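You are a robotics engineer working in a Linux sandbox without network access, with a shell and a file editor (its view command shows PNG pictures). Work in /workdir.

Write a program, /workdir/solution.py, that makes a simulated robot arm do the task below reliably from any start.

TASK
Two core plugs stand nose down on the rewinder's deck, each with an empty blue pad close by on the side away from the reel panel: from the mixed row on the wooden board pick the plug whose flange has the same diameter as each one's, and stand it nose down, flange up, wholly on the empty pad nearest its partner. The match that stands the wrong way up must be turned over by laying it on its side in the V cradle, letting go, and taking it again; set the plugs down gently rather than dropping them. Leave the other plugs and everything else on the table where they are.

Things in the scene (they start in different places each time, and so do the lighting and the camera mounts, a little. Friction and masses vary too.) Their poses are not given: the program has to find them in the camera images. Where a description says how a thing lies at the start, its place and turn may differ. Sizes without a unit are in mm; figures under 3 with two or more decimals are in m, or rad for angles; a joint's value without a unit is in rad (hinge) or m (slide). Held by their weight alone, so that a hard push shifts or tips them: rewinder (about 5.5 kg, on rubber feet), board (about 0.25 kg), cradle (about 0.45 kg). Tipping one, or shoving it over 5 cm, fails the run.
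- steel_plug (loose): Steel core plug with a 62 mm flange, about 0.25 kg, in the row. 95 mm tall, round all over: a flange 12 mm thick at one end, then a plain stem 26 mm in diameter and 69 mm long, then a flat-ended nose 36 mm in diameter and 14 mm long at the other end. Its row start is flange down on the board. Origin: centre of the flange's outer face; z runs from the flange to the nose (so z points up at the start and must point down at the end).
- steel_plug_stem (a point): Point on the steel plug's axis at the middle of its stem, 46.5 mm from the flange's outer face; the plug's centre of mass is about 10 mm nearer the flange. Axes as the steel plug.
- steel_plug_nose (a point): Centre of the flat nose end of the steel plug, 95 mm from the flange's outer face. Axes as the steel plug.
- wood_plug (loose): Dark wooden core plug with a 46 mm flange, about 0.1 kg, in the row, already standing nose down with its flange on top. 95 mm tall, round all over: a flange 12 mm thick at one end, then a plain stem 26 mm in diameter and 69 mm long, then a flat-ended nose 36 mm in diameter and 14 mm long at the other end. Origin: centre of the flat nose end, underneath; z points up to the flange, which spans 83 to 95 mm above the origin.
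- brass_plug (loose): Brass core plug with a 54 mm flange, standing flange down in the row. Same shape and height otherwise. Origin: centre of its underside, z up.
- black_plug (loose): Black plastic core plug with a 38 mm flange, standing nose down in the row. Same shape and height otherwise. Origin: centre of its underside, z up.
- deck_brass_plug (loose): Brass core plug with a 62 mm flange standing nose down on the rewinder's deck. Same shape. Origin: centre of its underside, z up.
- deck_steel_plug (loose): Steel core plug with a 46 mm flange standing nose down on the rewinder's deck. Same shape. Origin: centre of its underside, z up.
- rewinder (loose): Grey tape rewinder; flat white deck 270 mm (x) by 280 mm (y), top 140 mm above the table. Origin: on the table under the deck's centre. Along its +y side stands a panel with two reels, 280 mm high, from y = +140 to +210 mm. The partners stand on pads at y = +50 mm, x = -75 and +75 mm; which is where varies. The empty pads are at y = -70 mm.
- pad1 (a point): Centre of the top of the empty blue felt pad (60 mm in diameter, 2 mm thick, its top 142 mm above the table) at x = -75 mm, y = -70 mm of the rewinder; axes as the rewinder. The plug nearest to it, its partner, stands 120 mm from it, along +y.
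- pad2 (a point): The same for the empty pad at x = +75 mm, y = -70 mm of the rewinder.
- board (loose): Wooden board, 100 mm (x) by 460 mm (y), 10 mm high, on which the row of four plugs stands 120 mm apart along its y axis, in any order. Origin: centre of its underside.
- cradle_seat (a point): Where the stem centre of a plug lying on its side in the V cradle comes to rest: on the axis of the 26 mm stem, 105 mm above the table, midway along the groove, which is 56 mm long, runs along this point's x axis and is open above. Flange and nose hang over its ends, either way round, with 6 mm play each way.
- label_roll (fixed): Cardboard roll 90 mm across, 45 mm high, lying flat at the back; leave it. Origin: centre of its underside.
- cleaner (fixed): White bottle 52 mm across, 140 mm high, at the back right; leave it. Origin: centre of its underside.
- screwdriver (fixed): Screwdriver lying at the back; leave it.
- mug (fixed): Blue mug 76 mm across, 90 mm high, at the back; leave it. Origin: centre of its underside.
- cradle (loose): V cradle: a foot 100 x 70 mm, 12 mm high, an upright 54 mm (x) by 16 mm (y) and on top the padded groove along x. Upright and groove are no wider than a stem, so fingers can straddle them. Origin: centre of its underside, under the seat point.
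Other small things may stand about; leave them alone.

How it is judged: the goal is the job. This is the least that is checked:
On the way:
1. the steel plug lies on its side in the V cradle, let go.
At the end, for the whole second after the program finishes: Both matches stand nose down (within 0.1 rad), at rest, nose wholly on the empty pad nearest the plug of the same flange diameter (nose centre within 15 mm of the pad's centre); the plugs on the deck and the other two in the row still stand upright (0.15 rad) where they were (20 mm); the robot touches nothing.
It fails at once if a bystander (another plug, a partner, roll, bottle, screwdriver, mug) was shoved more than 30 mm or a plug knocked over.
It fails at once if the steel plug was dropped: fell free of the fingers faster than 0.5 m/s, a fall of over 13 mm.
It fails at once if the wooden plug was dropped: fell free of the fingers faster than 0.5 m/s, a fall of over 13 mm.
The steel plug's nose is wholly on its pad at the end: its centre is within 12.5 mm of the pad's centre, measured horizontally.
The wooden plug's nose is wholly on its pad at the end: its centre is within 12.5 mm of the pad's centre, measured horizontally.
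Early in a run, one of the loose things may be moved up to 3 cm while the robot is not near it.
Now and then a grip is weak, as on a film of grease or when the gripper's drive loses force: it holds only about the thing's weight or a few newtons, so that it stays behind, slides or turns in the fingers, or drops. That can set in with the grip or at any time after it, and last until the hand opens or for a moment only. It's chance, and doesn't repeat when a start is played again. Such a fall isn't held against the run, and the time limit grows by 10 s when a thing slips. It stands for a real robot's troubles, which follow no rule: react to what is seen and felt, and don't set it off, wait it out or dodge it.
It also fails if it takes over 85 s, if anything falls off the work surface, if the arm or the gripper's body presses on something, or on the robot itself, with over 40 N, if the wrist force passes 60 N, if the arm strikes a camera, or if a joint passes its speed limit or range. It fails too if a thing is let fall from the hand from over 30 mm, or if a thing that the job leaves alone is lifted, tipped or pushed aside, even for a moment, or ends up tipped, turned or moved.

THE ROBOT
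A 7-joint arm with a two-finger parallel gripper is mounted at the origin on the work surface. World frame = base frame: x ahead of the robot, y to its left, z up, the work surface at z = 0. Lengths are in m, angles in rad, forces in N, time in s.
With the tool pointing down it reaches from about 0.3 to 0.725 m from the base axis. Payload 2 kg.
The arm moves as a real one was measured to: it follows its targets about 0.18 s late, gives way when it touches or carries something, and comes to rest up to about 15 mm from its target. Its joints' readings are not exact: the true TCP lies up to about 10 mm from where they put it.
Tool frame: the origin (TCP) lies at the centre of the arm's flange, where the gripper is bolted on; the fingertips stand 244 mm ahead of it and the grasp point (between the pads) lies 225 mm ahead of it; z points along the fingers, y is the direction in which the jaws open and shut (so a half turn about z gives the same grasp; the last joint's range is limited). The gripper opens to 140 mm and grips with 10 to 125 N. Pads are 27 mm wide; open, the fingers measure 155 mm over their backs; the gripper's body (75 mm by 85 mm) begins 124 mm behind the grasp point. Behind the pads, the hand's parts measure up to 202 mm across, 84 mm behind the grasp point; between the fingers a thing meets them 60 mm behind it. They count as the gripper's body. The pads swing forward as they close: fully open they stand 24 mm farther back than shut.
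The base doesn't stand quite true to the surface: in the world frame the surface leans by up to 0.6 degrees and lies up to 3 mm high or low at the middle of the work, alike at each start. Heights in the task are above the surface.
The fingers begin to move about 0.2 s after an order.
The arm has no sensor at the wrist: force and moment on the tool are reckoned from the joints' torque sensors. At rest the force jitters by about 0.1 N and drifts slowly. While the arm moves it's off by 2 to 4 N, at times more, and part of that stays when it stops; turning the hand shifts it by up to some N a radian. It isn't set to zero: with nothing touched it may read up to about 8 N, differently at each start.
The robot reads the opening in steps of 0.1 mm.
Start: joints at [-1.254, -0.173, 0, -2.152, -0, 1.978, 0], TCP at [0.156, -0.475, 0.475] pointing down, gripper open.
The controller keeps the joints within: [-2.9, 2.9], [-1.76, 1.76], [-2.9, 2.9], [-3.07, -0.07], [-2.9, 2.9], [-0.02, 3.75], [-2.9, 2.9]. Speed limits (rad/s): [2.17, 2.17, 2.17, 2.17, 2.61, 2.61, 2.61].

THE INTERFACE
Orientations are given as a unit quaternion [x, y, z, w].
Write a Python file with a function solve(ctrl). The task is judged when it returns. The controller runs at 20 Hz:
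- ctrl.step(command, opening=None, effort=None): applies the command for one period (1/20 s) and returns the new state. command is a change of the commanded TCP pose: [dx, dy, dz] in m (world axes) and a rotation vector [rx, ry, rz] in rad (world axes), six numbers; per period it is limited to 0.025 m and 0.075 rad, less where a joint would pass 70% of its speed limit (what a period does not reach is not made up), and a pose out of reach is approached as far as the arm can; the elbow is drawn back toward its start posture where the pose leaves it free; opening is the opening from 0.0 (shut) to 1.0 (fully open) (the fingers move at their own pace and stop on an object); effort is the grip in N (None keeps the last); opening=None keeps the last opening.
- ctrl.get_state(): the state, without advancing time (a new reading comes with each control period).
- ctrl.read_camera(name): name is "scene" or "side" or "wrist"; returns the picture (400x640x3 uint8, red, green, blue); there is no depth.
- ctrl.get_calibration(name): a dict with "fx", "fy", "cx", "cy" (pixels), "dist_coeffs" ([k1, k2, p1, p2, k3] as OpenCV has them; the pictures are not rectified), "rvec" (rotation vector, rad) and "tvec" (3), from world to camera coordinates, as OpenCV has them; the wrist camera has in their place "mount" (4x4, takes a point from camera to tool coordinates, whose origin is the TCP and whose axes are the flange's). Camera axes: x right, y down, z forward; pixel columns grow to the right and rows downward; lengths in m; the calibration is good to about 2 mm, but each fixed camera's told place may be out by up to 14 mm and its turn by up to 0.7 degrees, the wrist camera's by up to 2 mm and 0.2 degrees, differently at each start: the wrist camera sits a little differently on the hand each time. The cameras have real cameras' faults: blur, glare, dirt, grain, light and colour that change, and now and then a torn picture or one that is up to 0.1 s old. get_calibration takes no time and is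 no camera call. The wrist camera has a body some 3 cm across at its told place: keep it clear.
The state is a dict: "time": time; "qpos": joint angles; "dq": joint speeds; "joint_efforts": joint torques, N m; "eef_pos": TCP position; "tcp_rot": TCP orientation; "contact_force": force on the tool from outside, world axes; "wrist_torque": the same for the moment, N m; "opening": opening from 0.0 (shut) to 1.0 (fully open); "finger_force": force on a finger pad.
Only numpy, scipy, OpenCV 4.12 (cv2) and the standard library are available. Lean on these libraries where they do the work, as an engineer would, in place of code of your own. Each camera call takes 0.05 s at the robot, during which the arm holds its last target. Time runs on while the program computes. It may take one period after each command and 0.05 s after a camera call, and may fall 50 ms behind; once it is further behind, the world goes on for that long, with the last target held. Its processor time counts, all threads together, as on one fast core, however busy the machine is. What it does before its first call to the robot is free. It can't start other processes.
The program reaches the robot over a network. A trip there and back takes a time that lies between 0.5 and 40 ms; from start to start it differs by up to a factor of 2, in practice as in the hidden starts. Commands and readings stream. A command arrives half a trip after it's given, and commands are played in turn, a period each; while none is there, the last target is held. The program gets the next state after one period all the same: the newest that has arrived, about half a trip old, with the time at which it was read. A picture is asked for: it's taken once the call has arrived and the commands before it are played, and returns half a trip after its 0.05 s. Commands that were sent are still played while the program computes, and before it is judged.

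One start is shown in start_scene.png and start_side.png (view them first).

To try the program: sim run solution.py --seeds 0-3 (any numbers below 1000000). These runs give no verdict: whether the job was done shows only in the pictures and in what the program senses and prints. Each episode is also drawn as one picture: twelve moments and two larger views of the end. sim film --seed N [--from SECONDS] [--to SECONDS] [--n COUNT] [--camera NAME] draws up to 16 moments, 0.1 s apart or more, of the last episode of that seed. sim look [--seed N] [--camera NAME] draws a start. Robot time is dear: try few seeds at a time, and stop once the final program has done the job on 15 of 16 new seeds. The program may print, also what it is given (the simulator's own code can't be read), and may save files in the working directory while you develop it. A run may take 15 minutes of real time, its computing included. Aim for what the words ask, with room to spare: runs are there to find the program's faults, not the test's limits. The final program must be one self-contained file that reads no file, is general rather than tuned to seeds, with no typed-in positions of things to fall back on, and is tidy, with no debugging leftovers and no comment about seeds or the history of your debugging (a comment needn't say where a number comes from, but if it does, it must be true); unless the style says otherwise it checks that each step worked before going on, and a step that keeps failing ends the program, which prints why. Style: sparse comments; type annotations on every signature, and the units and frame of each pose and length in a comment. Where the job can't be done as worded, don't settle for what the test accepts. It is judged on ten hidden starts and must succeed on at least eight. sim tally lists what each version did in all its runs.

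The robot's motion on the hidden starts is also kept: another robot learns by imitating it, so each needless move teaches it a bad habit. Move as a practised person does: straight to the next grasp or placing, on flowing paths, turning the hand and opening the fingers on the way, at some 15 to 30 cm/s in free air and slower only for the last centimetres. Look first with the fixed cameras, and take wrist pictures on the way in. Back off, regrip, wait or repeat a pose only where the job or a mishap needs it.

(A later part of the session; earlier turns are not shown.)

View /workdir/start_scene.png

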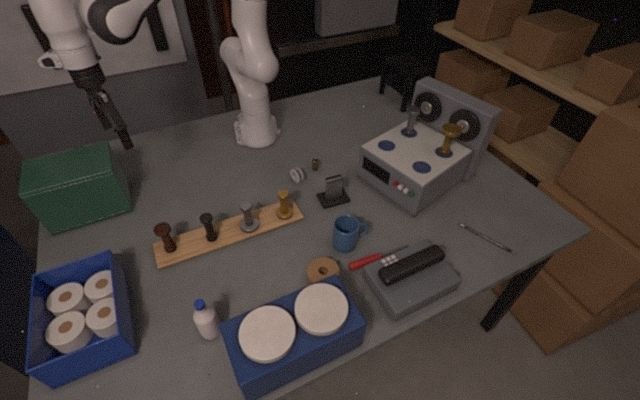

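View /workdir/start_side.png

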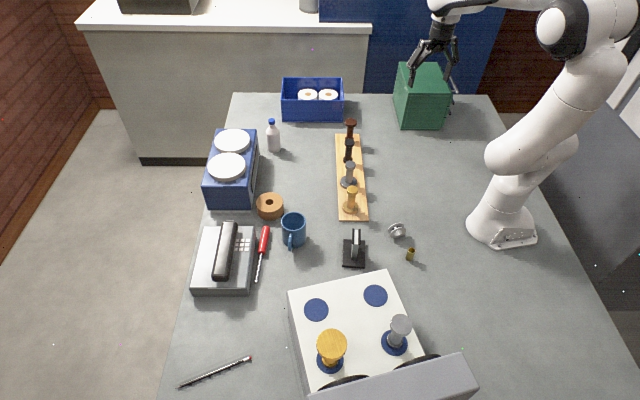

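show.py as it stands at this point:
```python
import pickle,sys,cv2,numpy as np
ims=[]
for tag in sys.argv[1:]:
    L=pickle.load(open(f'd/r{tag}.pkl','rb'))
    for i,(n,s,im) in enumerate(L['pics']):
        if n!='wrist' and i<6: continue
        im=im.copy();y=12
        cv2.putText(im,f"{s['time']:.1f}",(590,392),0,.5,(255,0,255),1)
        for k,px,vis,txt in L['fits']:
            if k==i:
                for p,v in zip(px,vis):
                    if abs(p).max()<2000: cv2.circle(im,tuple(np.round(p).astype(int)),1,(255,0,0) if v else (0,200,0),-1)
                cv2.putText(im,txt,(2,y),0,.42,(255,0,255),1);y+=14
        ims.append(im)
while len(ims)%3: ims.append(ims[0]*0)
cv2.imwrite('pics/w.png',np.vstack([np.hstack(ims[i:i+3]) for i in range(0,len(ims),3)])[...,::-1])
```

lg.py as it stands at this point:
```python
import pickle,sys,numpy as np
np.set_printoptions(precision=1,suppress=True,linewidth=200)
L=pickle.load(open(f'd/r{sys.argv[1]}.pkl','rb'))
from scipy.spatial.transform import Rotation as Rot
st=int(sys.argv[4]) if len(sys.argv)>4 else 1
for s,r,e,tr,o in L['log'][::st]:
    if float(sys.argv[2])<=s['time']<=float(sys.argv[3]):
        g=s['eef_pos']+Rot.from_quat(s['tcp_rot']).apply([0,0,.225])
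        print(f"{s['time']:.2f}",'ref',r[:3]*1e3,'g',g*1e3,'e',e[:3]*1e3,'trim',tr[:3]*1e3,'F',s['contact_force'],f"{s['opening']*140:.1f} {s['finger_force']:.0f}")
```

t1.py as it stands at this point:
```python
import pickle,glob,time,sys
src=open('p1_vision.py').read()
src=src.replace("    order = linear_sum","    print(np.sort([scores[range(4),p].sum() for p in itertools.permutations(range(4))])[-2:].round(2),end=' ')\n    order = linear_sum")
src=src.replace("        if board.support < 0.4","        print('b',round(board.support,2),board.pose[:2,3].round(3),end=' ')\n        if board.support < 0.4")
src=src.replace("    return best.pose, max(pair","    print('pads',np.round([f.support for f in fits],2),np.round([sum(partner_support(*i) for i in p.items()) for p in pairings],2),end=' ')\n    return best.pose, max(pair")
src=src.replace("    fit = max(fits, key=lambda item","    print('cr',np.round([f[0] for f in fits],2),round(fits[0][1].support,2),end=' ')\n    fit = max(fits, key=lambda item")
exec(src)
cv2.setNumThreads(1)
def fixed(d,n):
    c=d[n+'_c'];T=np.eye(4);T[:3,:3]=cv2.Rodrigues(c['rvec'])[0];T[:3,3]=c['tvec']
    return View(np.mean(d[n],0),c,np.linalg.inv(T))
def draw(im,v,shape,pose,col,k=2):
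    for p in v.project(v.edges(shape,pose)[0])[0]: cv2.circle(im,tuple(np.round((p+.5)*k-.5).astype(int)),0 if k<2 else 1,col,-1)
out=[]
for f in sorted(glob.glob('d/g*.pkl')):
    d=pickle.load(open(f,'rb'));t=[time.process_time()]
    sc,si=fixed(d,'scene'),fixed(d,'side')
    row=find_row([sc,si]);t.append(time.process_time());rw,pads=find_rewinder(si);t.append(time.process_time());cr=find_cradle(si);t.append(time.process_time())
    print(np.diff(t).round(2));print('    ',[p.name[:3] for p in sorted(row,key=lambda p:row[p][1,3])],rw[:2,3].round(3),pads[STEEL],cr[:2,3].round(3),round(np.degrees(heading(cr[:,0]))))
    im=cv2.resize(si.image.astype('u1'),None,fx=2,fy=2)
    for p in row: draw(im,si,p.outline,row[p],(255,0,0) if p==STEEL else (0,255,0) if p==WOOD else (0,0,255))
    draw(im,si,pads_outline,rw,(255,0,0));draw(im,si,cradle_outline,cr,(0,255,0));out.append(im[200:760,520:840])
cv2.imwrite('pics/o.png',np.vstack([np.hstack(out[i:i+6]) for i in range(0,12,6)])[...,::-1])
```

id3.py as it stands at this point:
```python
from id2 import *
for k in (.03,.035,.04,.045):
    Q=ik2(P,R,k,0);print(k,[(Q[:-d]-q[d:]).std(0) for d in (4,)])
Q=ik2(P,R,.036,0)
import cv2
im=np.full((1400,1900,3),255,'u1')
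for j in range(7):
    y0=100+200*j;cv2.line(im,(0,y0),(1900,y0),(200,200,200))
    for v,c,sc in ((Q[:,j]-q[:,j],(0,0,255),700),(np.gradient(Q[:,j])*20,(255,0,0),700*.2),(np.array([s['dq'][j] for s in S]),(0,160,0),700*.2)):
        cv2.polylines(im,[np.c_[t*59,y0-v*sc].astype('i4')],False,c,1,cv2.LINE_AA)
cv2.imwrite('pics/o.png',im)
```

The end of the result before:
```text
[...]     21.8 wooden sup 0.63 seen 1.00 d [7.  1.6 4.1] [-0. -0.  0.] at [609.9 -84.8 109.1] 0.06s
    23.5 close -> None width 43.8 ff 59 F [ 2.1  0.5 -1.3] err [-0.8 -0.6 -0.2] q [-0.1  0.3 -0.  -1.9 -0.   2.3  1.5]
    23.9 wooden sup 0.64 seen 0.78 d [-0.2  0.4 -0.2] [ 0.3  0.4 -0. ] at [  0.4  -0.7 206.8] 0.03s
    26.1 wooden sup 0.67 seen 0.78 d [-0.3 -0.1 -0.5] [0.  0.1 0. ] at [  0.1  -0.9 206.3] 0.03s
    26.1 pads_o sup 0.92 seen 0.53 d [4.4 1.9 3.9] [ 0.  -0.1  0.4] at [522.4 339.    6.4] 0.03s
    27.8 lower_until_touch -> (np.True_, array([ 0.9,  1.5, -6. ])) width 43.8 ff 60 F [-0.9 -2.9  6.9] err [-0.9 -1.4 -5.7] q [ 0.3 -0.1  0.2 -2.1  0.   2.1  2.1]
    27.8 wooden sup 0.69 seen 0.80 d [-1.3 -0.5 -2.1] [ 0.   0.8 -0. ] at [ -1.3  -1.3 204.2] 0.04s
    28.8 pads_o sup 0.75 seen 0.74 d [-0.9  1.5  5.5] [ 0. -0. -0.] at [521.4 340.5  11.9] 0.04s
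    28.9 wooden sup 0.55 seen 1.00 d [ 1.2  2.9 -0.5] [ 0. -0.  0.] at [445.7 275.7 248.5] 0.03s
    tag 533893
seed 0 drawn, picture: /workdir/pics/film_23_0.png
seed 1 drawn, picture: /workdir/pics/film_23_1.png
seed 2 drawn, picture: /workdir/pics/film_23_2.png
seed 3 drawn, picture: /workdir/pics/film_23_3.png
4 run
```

```bash
cd /workdir; python3 show.py 551382; python3 lg.py 542753 14.9 16.2;  python3 lg.py 525122 17.3 19.2 2
```

View /workdir/pics/w.png

View /workdir/pics/film_23_3.png

```text
14.92 ref [405.1 150.7 113.3] g [411.6 145.7 115. ] e [-0.3  0.5 -1.1] trim [-0.9 -2.5  4.1] F [ 3.8  1.  -9.5] 22.6 61
14.97 ref [405.1 150.7 113.3] g [411.3 145.6 114.8] e [-0.5  0.4 -1.7] trim [-1.  -2.5  3.9] F [ 3.4  2.  -7.6] 22.6 61
15.02 ref [405.1 150.7 113.4] g [411.4 145.7 114.9] e [-0.3  0.4 -1.5] trim [-1.  -2.4  3.7] F [ 3.1  2.1 -8.1] 22.6 61
15.07 ref [405.1 150.7 114.5] g [411.4 145.7 114.8] e [-0.3  0.4 -1.5] trim [-1.  -2.4  3.6] F [ 3.1  2.  -7.4] 22.6 61
15.12 ref [405.1 150.7 117.1] g [411.4 145.6 114.9] e [-0.4  0.4 -1.5] trim [-1.1 -2.4  3.5] F [ 2.8  2.  -7.8] 22.6 61
15.17 ref [405.1 150.7 121.9] g [411.4 145.6 114.9] e [-0.4  0.4 -1.5] trim [-1.1 -2.3  3.4] F [ 2.2  1.2 -8.7] 25.2 13
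15.22 ref [405.1 150.7 128.8] g [411.5 145.5 115.3] e [-0.4  0.4 -1.5] trim [-1.1 -2.3  3.4] F [ 3.2  1.5 -8.5] 25.5 8
15.27 ref [405.1 150.7 137.6] g [411.6 145.3 116.8] e [-0.4  0.4 -1.6] trim [-1.1 -2.3  3.3] F [ 2.3  1.5 -9.4] 25.5 8
15.32 ref [405.1 150.7 147.6] g [411.8 145.  119.9] e [-0.5  0.6 -1.7] trim [-1.1 -2.3  3.3] F [ 2.5  2.  -9.1] 25.5 7
15.37 ref [405.1 150.7 158.1] g [412.  144.6 124.8] e [-0.7  0.9 -1.7] trim [-1.1 -2.3  3.2] F [  2.    1.3 -10.2] 25.5 6
15.42 ref [405.1 150.7 168.5] g [412.3 144.2 131.2] e [-1.   1.2 -1.3] trim [-1.1 -2.3  3.2] F [ 1.5  2.  -8.2] 25.4 3
15.68 ref [405.1 150.6 179.8] g [413.5 144.8 172.7] e [-2.6  1.2  3.4] trim [-1.3 -2.1  3.4] F [ 3.   2.9 -5.7] 0.0 0
15.73 ref [405.1 150.6 181.8] g [412.8 144.9 175.5] e [-2.3  0.8  3.2] trim [-1.5 -2.1  3.6] F [ 3.1  1.3 -6.4] 0.0 0
15.78 ref [405.1 150.6 185.7] g [412.  145.  176.8] e [-1.6  0.7  4.6] trim [-1.6 -2.   3.9] F [ 1.7  2.4 -8.4] 0.0 0
15.83 ref [405.1 150.6 190.4] g [411.1 144.8 178. ] e [-0.9  0.6  3.5] trim [-1.6 -2.   4. ] F [ 0.   1.1 -8.4] 0.0 0
15.88 ref [405.1 150.6 195. ] g [410.4 144.4 180.6] e [0.  0.8 2.5] trim [-1.6 -2.   4.1] F [ 1.6  2.6 -8.2] 4.1 0
15.93 ref [405.1 150.6 199. ] g [410.3 144.2 184.4] e [0.8 1.2 0.3] trim [-1.6 -1.9  4.2] F [ 2.3  3.4 -8.6] 16.1 0
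15.98 ref [405.1 150.6 201.2] g [410.5 144.2 188.6] e [ 0.9  1.4 -1.1] trim [-1.6 -1.9  4.1] F [ 1.8  2.8 -8.1] 28.6 0
16.03 ref [405.1 150.6 203. ] g [410.9 144.3 192.8] e [ 0.6  1.3 -1.2] trim [-1.5 -1.9  4.1] F [ 3.4  1.6 -7.2] 41.1 0
16.08 ref [405.1 150.6 206.5] g [411.2 144.5 196.4] e [ 0.3  1.1 -0.6] trim [-1.5 -1.8  4. ] F [ 2.5  2.9 -7.2] 53.6 0
16.13 ref [405.1 150.6 212. ] g [411.2 144.6 199.5] e [0.  0.9 0.3] trim [-1.5 -1.8  4.1] F [ 1.1  1.9 -7.7] 66.1 0
16.18 ref [405.1 150.6 218.9] g [411.1 144.5 203. ] e [-0.   0.7  0.8] trim [-1.5 -1.7  4.1] F [ 3.1  0.8 -8.2] 78.6 0
17.38 ref [534.4 263.8 216.9] g [538.  238.6 222. ] e [-3.3 -1.4 -3.7] trim [12.5  6.9  1.1] F [-0.2 -5.5 -7.8] 22.7 60
17.48 ref [534.4 277.8 212.1] g [537.8 247.2 219.7] e [-3.4 -2.5 -3.9] trim [12.4  6.8  0.9] F [ 0.1 -4.5 -7.7] 22.7 60
17.58 ref [534.4 288.4 208.5] g [536.9 258.  216.8] e [-2.6 -0.1 -5.2] trim [12.2  6.7  0.7] F [ 0.9 -4.2 -6.9] 22.7 60
17.68 ref [534.4 291.6 204.9] g [536.1 269.2 213.3] e [-1.5  2.8 -6.8] trim [12.1  6.8  0.3] F [-0.4 -4.  -8.9] 22.7 60
17.78 ref [534.4 291.7 196.8] g [535.7 277.8 209.2] e [-0.8  5.3 -7.2] trim [12.1  7.2 -0.2] F [ 0.5 -1.6 -5.7] 22.7 60
17.88 ref [534.4 291.7 190.5] g [535.7 283.2 202.9] e [-0.6  4.8 -5. ] trim [12.   7.6 -0.7] F [-0.2 -3.6 -7.2] 22.7 60
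17.98 ref [534.4 291.7 188.5] g [535.5 286.4 195.6] e [-0.6  1.2 -4.5] trim [12.   7.8 -1. ] F [-2.6 -3.7 -7.8] 22.7 60
18.08 ref [534.4 291.7 185.9] g [535.1 287.5 189.4] e [-0.2 -0.9 -5.4] trim [11.9  7.7 -1.6] F [-1.  -3.6 -7.4] 22.7 60
18.18 ref [534.4 291.7 182.7] g [535.  287.7 184.4] e [ 0.  -1.3 -2.9] trim [11.9  7.6 -1.9] F [ 0.1 -4.3 -7. ] 22.7 60
18.28 ref [534.4 291.7 179.3] g [535.2 288.1 180.8] e [ 0.1 -1.5 -0.8] trim [11.9  7.4 -1.9] F [ 0.2 -3.6 -6.4] 22.7 60
18.38 ref [534.4 291.7 175.9] g [536.1 288.8 180.2] e [-0.5 -2.  -1.3] trim [11.9  7.2 -1.9] F [-1.5 -3.8 -4.5] 22.7 60
18.48 ref [534.4 291.7 172.4] g [536.5 288.9 180. ] e [-1.2 -2.4 -4.8] trim [11.8  7.  -1.9] F [-2.2 -4.5 -3.4] 22.7 60
18.58 ref [534.4 291.7 169.2] g [536.4 288.9 179.9] e [-1.4 -2.4 -8.1] trim [11.6  6.7 -1.9] F [-1.9 -4.6 -2.2] 22.8 60
18.68 ref [534.4 291.7 166.5] g [536.4 288.8 179.8] e [ -1.4  -2.4 -11.4] trim [11.5  6.4 -1.9] F [-1.5 -4.8 -0.6] 22.8 60
18.87 ref [535.7 294.  185.2] g [536.4 288.7 179.7] e [-0.   0.1  0.1] trim [11.5  6.4 -1.9] F [-1.1 -5.5 -0. ] 22.8 61
18.97 ref [535.7 294.  185.2] g [536.3 288.8 180.3] e [-0.  -0.1 -0.3] trim [11.5  6.4 -1.9] F [ 0.2 -5.5 -6.3] 22.7 60
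19.07 ref [535.7 294.  185.2] g [535.8 289.1 180.8] e [ 0.4  0.1 -0.4] trim [11.5  6.4 -2. ] F [-1.2 -5.6 -5.8] 36.8 0
19.17 ref [535.7 292.8 185.9] g [536.4 290.6 183.8] e [ 0.5 -1.1 -2.4] trim [11.6  6.3 -2.3] F [-1.2 -4.5 -4.1] 61.8 0
```

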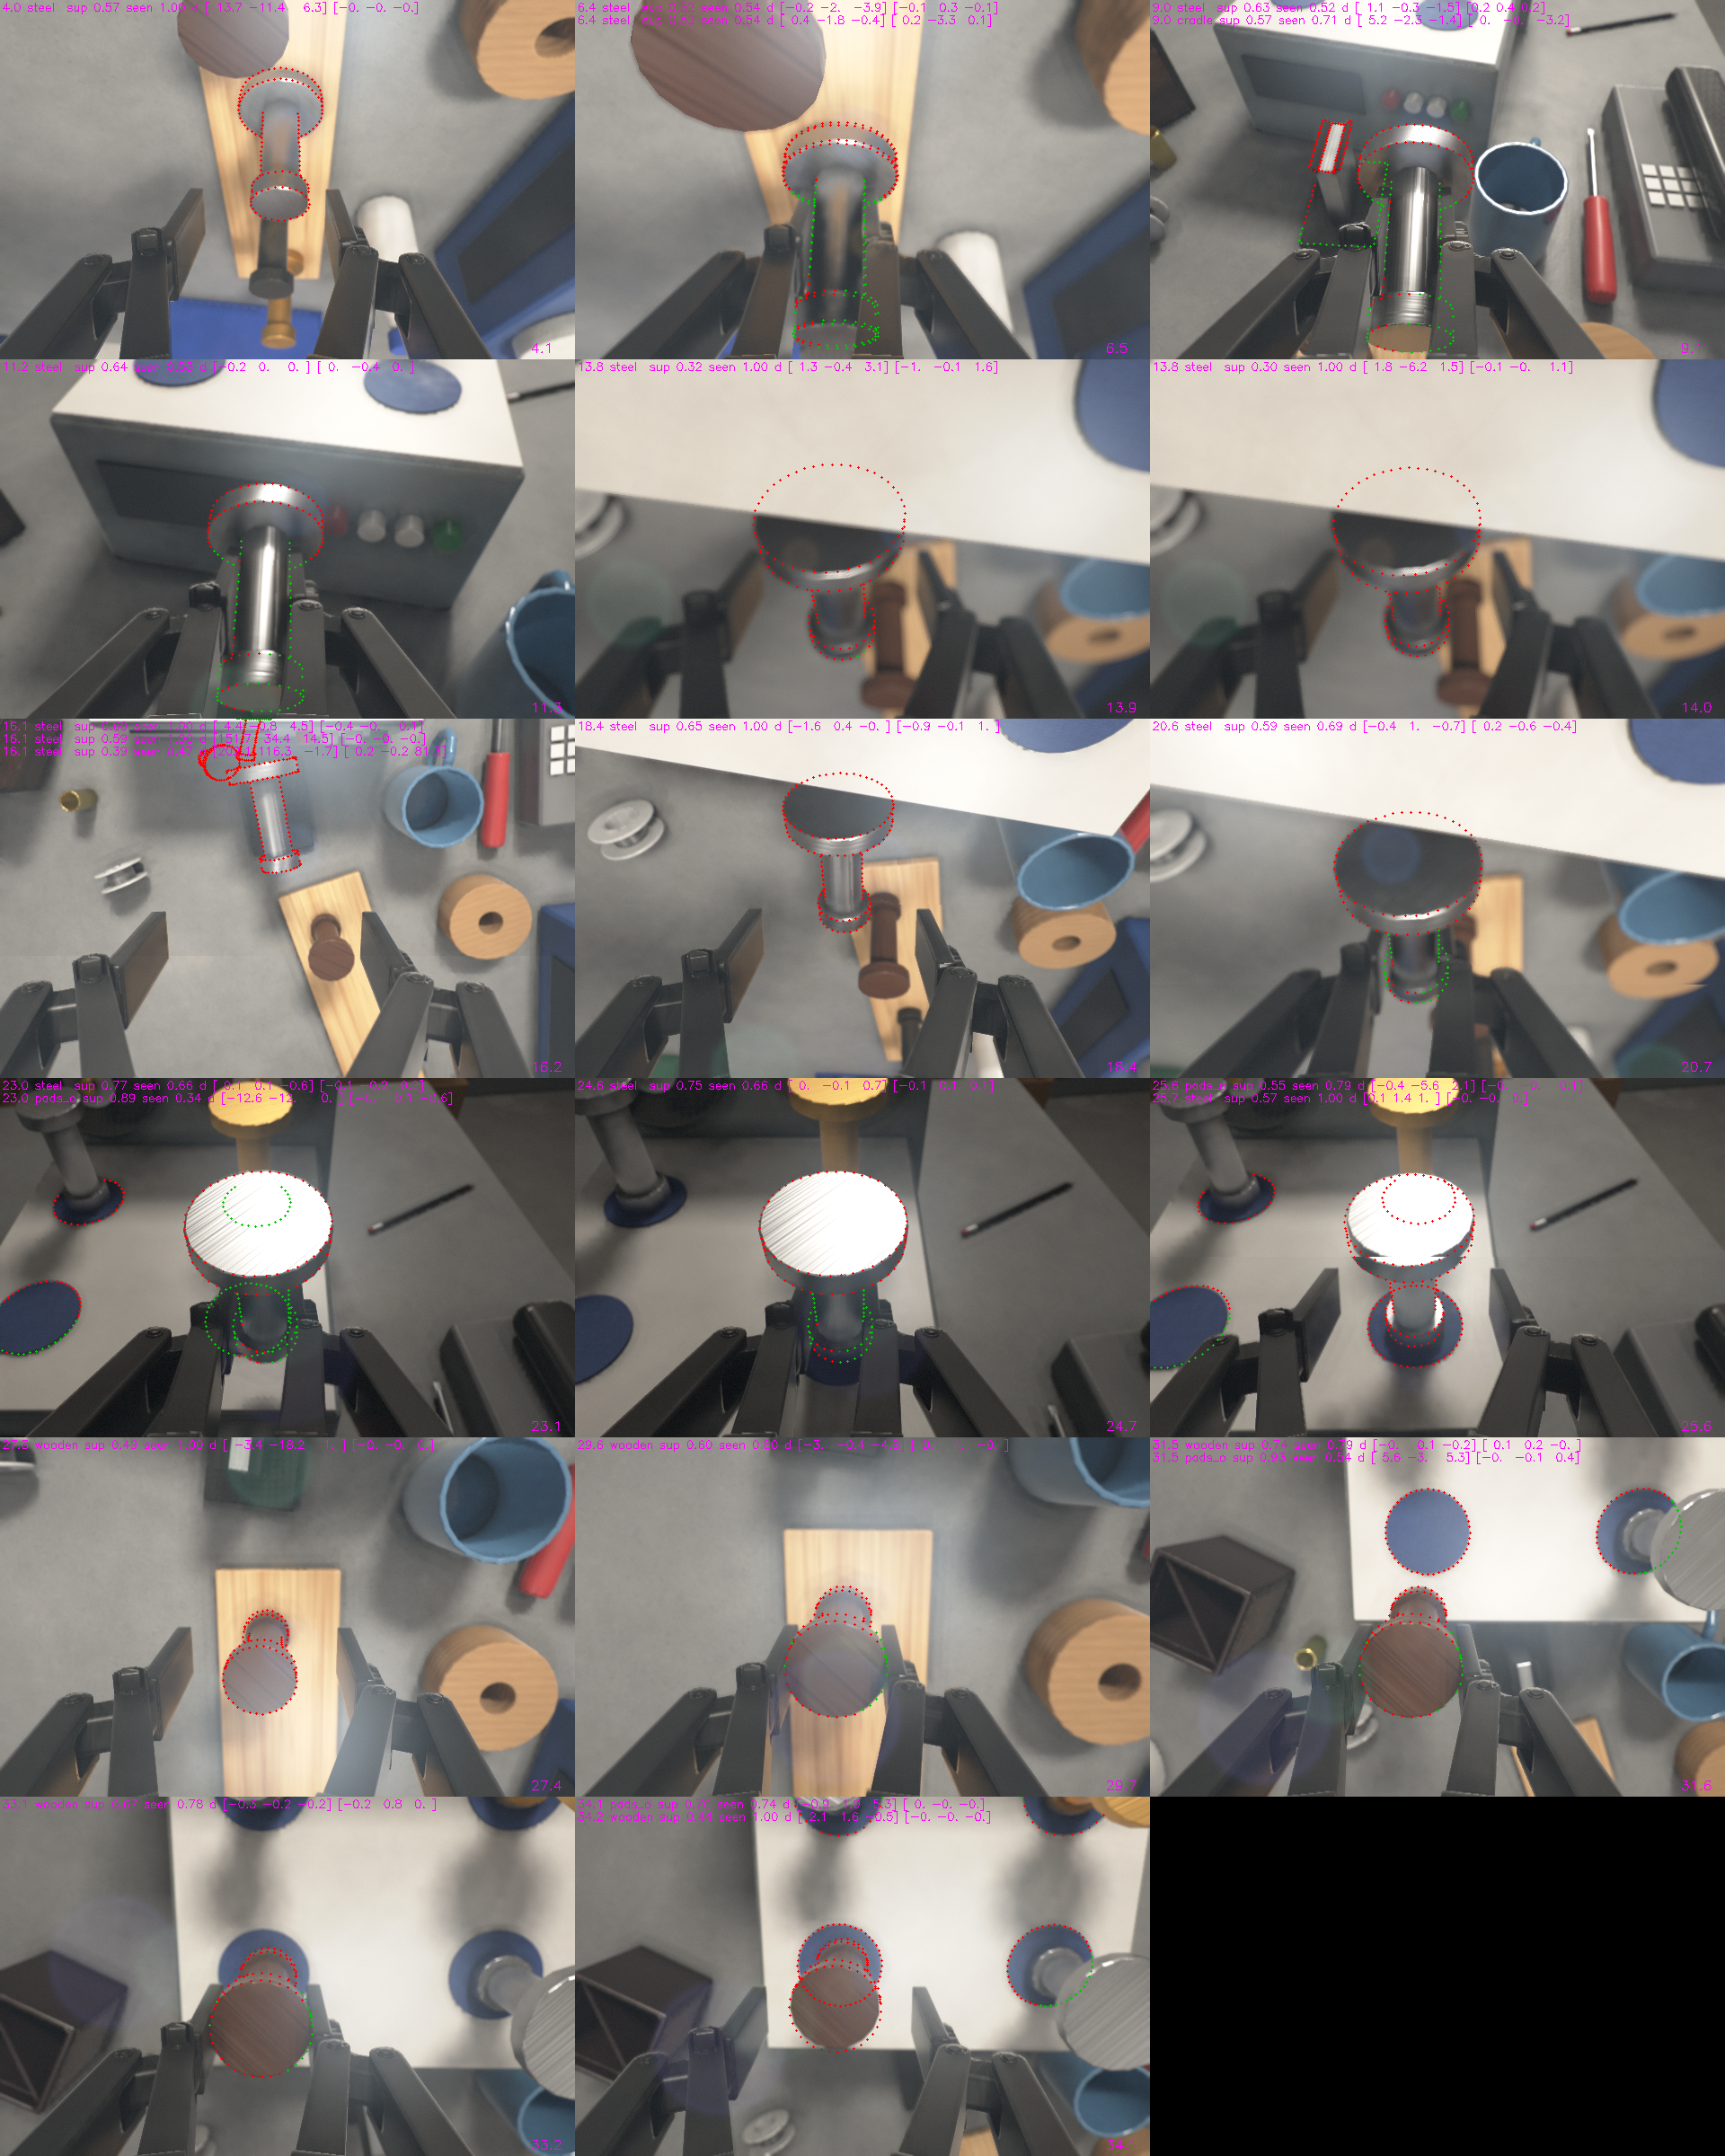

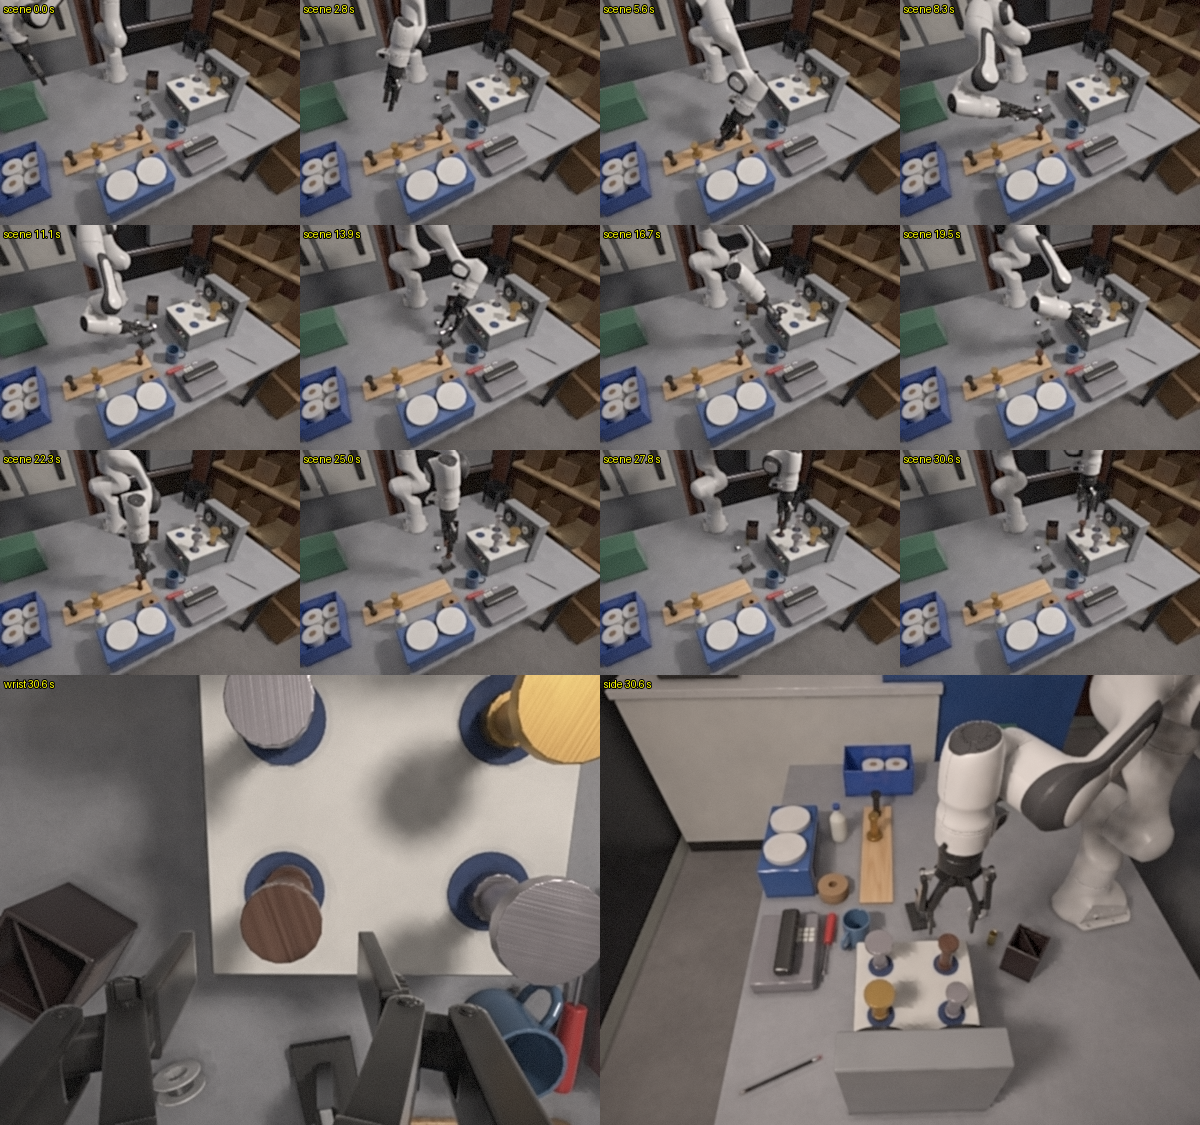

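```bash
cd /workdir; cat > mask.py <<'E'
import pickle
exec(open('p1_vision.py').read())
L=pickle.load(open('d/r533893.pkl','rb'));c=L['cal']['wrist'];P=[p for p in L['pics'] if p[0]=='wrist'];o=[]
for i in (0,2,4,6,8,11):
    n,s,im=P[i];v=View(im,c,c['mount']);im=im.copy()
    for S in finger_solids(s['opening']*.14): cv2.polylines(im,[cv2.convexHull(v.project(S)[0].round().astype('i4'))],True,(255,0,0))
    o.append(im)
cv2.imwrite('pics/o.png',np.vstack([np.hstack(o[:3]),np.hstack(o[3:])])[...,::-1])
E
python3 mask.py
```

View /workdir/pics/o.png

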